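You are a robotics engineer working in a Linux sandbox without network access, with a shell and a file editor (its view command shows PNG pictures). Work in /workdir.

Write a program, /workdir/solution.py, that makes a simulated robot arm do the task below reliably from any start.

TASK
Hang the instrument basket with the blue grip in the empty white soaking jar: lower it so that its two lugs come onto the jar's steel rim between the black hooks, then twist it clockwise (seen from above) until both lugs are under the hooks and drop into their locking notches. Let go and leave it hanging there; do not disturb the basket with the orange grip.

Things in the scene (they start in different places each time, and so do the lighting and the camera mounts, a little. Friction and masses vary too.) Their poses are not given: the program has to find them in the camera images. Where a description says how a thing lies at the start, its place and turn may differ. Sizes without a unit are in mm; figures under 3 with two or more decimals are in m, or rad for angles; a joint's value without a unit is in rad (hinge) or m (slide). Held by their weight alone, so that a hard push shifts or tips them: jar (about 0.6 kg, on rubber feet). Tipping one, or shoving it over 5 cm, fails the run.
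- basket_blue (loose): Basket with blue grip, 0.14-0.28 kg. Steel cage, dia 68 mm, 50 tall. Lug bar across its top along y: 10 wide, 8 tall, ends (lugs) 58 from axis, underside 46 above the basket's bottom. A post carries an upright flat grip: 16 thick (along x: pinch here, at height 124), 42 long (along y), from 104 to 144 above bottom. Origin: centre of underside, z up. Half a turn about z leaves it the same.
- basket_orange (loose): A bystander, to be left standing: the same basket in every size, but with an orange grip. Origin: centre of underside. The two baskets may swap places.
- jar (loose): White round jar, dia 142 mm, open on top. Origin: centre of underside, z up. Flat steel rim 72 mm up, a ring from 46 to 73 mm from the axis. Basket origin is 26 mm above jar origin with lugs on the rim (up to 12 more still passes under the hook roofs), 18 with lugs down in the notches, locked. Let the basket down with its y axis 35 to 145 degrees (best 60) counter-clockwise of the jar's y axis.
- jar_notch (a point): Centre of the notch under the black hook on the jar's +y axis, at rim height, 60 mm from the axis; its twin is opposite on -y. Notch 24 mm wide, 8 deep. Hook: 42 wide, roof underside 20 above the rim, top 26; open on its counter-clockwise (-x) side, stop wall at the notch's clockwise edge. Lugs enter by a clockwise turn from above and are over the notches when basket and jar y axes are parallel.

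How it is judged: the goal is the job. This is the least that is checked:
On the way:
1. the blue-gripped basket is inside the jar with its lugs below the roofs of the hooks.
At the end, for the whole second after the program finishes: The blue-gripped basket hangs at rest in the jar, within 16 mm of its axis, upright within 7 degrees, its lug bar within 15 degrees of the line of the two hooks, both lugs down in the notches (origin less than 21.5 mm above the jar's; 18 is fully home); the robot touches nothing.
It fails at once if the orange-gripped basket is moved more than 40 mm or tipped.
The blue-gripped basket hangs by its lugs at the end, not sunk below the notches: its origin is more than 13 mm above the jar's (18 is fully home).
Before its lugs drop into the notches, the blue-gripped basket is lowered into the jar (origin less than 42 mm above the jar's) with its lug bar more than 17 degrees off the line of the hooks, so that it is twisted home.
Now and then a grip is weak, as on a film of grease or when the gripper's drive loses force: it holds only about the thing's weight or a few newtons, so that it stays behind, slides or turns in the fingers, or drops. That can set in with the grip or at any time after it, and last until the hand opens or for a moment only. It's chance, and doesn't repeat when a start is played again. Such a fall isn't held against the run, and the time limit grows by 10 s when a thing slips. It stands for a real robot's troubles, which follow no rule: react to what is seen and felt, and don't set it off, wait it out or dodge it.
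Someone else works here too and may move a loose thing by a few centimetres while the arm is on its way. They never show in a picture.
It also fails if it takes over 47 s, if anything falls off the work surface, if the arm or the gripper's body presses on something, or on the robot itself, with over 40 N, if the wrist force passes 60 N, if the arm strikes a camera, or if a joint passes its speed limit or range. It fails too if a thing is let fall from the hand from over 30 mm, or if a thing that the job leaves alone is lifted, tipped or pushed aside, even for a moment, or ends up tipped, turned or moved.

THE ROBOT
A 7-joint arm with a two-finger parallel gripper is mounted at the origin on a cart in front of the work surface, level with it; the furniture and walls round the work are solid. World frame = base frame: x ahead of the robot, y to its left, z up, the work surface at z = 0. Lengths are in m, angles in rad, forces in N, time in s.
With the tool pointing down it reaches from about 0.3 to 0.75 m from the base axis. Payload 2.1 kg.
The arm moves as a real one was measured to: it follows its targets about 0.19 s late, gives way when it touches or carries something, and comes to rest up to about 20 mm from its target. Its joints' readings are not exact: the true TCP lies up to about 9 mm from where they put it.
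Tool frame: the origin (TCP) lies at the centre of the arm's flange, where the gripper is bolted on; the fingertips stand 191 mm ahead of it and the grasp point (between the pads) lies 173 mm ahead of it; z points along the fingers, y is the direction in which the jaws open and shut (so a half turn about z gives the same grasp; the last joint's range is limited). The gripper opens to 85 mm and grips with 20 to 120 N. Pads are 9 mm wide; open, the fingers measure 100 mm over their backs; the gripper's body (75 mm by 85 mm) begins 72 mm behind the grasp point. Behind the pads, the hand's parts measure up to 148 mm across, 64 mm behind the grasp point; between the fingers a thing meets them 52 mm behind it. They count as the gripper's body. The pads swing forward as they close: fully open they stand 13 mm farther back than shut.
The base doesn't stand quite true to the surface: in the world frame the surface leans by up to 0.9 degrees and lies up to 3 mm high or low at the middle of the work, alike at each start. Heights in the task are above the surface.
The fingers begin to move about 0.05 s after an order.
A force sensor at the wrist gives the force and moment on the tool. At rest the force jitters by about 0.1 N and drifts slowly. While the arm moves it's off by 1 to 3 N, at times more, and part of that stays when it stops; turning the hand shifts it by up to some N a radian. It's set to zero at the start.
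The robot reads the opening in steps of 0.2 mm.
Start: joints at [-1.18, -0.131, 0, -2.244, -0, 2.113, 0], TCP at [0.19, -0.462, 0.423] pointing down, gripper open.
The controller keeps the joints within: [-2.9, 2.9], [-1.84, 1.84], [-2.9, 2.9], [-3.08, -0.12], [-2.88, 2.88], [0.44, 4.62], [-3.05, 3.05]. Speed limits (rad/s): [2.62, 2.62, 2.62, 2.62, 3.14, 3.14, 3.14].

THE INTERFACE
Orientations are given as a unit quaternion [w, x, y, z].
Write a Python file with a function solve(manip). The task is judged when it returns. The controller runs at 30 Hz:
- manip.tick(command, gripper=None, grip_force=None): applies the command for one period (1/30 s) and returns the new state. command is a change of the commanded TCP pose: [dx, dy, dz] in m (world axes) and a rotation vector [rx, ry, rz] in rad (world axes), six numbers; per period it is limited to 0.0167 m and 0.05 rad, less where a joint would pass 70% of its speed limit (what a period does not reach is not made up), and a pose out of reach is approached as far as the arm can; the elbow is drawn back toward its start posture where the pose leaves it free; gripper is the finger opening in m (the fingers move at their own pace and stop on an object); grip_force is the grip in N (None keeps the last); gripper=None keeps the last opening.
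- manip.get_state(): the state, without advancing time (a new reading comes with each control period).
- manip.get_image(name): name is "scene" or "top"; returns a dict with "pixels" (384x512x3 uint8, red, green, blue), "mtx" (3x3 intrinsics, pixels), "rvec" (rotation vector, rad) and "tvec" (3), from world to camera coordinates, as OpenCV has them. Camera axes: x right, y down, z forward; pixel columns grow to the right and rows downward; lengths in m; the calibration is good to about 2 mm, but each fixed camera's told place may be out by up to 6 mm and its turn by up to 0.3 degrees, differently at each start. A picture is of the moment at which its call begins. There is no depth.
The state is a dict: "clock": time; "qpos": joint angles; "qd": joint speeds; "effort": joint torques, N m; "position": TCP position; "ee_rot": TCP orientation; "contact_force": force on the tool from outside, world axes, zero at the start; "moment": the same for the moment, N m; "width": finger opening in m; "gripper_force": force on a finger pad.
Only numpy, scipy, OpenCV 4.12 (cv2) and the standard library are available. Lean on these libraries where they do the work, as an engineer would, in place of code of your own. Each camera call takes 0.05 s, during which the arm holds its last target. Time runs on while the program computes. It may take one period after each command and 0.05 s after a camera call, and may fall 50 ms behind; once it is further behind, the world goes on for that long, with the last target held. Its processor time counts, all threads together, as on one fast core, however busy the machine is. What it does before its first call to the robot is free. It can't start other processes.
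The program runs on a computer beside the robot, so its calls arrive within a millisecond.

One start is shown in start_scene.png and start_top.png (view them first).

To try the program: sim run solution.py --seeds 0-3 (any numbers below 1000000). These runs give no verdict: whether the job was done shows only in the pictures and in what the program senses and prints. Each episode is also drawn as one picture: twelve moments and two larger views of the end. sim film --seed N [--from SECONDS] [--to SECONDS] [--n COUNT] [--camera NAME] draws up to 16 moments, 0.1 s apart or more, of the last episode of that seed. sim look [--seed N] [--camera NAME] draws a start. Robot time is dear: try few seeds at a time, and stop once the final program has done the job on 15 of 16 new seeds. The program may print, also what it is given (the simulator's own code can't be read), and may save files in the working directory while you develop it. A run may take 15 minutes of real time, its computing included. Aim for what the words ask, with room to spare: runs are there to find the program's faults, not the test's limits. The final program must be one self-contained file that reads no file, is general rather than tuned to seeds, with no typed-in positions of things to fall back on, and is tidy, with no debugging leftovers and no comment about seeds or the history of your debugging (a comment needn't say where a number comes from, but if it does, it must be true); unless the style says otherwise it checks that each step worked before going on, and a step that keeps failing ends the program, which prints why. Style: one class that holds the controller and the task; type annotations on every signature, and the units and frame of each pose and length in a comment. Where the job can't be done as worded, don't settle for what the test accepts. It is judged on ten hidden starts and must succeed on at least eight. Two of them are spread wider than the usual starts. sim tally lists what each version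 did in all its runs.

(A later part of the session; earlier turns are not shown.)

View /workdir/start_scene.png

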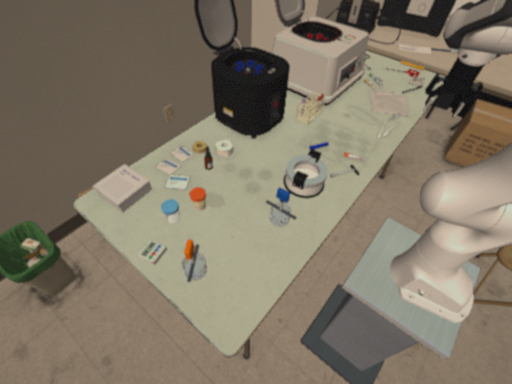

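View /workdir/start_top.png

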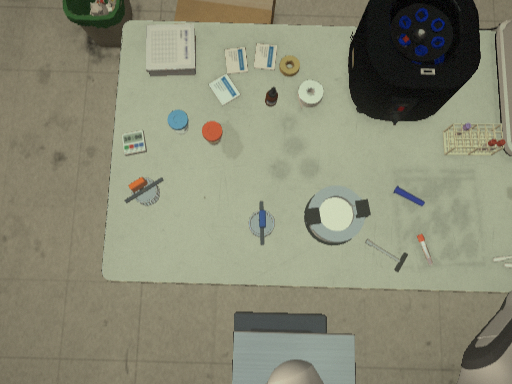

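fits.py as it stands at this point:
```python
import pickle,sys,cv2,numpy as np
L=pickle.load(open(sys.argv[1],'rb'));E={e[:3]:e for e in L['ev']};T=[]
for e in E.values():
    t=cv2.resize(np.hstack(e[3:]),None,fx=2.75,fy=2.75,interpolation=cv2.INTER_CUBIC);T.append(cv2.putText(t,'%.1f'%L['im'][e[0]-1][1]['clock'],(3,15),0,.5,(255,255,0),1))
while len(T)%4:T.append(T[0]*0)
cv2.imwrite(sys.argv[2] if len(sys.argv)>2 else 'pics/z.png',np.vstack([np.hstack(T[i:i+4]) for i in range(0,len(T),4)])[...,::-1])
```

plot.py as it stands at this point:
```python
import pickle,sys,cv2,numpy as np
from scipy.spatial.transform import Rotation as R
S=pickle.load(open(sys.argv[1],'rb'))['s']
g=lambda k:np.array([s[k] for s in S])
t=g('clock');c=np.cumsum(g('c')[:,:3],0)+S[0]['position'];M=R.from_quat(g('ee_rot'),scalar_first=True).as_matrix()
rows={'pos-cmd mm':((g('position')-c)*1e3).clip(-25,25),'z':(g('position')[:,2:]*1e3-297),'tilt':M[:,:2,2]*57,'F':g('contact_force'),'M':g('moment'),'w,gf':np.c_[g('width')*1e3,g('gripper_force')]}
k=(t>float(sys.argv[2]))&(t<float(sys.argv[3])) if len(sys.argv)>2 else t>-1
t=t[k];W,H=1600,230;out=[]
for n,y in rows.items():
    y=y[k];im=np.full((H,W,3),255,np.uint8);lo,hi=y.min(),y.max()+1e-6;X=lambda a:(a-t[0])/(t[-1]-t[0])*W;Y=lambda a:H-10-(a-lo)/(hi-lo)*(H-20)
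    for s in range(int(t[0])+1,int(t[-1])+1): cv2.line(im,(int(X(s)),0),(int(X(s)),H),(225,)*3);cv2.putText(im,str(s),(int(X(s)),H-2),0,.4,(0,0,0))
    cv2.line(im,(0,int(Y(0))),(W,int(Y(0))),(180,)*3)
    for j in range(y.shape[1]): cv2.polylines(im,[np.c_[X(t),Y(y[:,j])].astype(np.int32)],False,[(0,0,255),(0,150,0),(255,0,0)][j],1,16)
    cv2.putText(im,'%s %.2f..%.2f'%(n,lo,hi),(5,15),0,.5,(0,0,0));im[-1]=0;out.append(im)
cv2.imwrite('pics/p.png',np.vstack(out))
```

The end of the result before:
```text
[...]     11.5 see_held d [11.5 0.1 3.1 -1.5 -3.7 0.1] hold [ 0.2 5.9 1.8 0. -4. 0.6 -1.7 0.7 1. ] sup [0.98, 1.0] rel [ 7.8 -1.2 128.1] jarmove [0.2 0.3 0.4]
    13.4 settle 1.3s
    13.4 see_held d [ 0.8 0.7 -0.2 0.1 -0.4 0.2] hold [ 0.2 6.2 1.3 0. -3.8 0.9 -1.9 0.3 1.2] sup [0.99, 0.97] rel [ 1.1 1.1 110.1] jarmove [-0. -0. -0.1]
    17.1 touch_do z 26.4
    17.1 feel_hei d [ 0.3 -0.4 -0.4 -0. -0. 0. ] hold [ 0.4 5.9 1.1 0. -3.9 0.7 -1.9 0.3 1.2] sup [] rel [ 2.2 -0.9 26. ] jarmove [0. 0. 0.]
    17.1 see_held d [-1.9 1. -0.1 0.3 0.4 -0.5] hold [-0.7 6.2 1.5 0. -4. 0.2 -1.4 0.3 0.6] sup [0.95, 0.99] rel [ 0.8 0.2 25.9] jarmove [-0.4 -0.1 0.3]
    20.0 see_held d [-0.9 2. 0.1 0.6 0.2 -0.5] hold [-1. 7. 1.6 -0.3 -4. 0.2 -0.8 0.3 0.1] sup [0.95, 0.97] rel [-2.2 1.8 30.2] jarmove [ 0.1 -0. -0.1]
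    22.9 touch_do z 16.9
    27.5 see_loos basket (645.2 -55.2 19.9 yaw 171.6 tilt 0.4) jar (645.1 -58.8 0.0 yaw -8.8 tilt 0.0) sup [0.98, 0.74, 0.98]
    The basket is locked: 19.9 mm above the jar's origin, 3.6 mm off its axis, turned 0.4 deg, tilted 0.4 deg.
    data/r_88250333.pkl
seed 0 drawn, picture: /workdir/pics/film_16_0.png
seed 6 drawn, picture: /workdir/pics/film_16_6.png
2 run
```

```bash
cd /workdir; python3 fits.py data/r_88250333.pkl; python3 plot.py data/r_88250333.pkl; python3 fits.py data/r_88252189.pkl pics/z2.png
```

View /workdir/pics/z.png

View /workdir/pics/z2.png

View /workdir/pics/p.png

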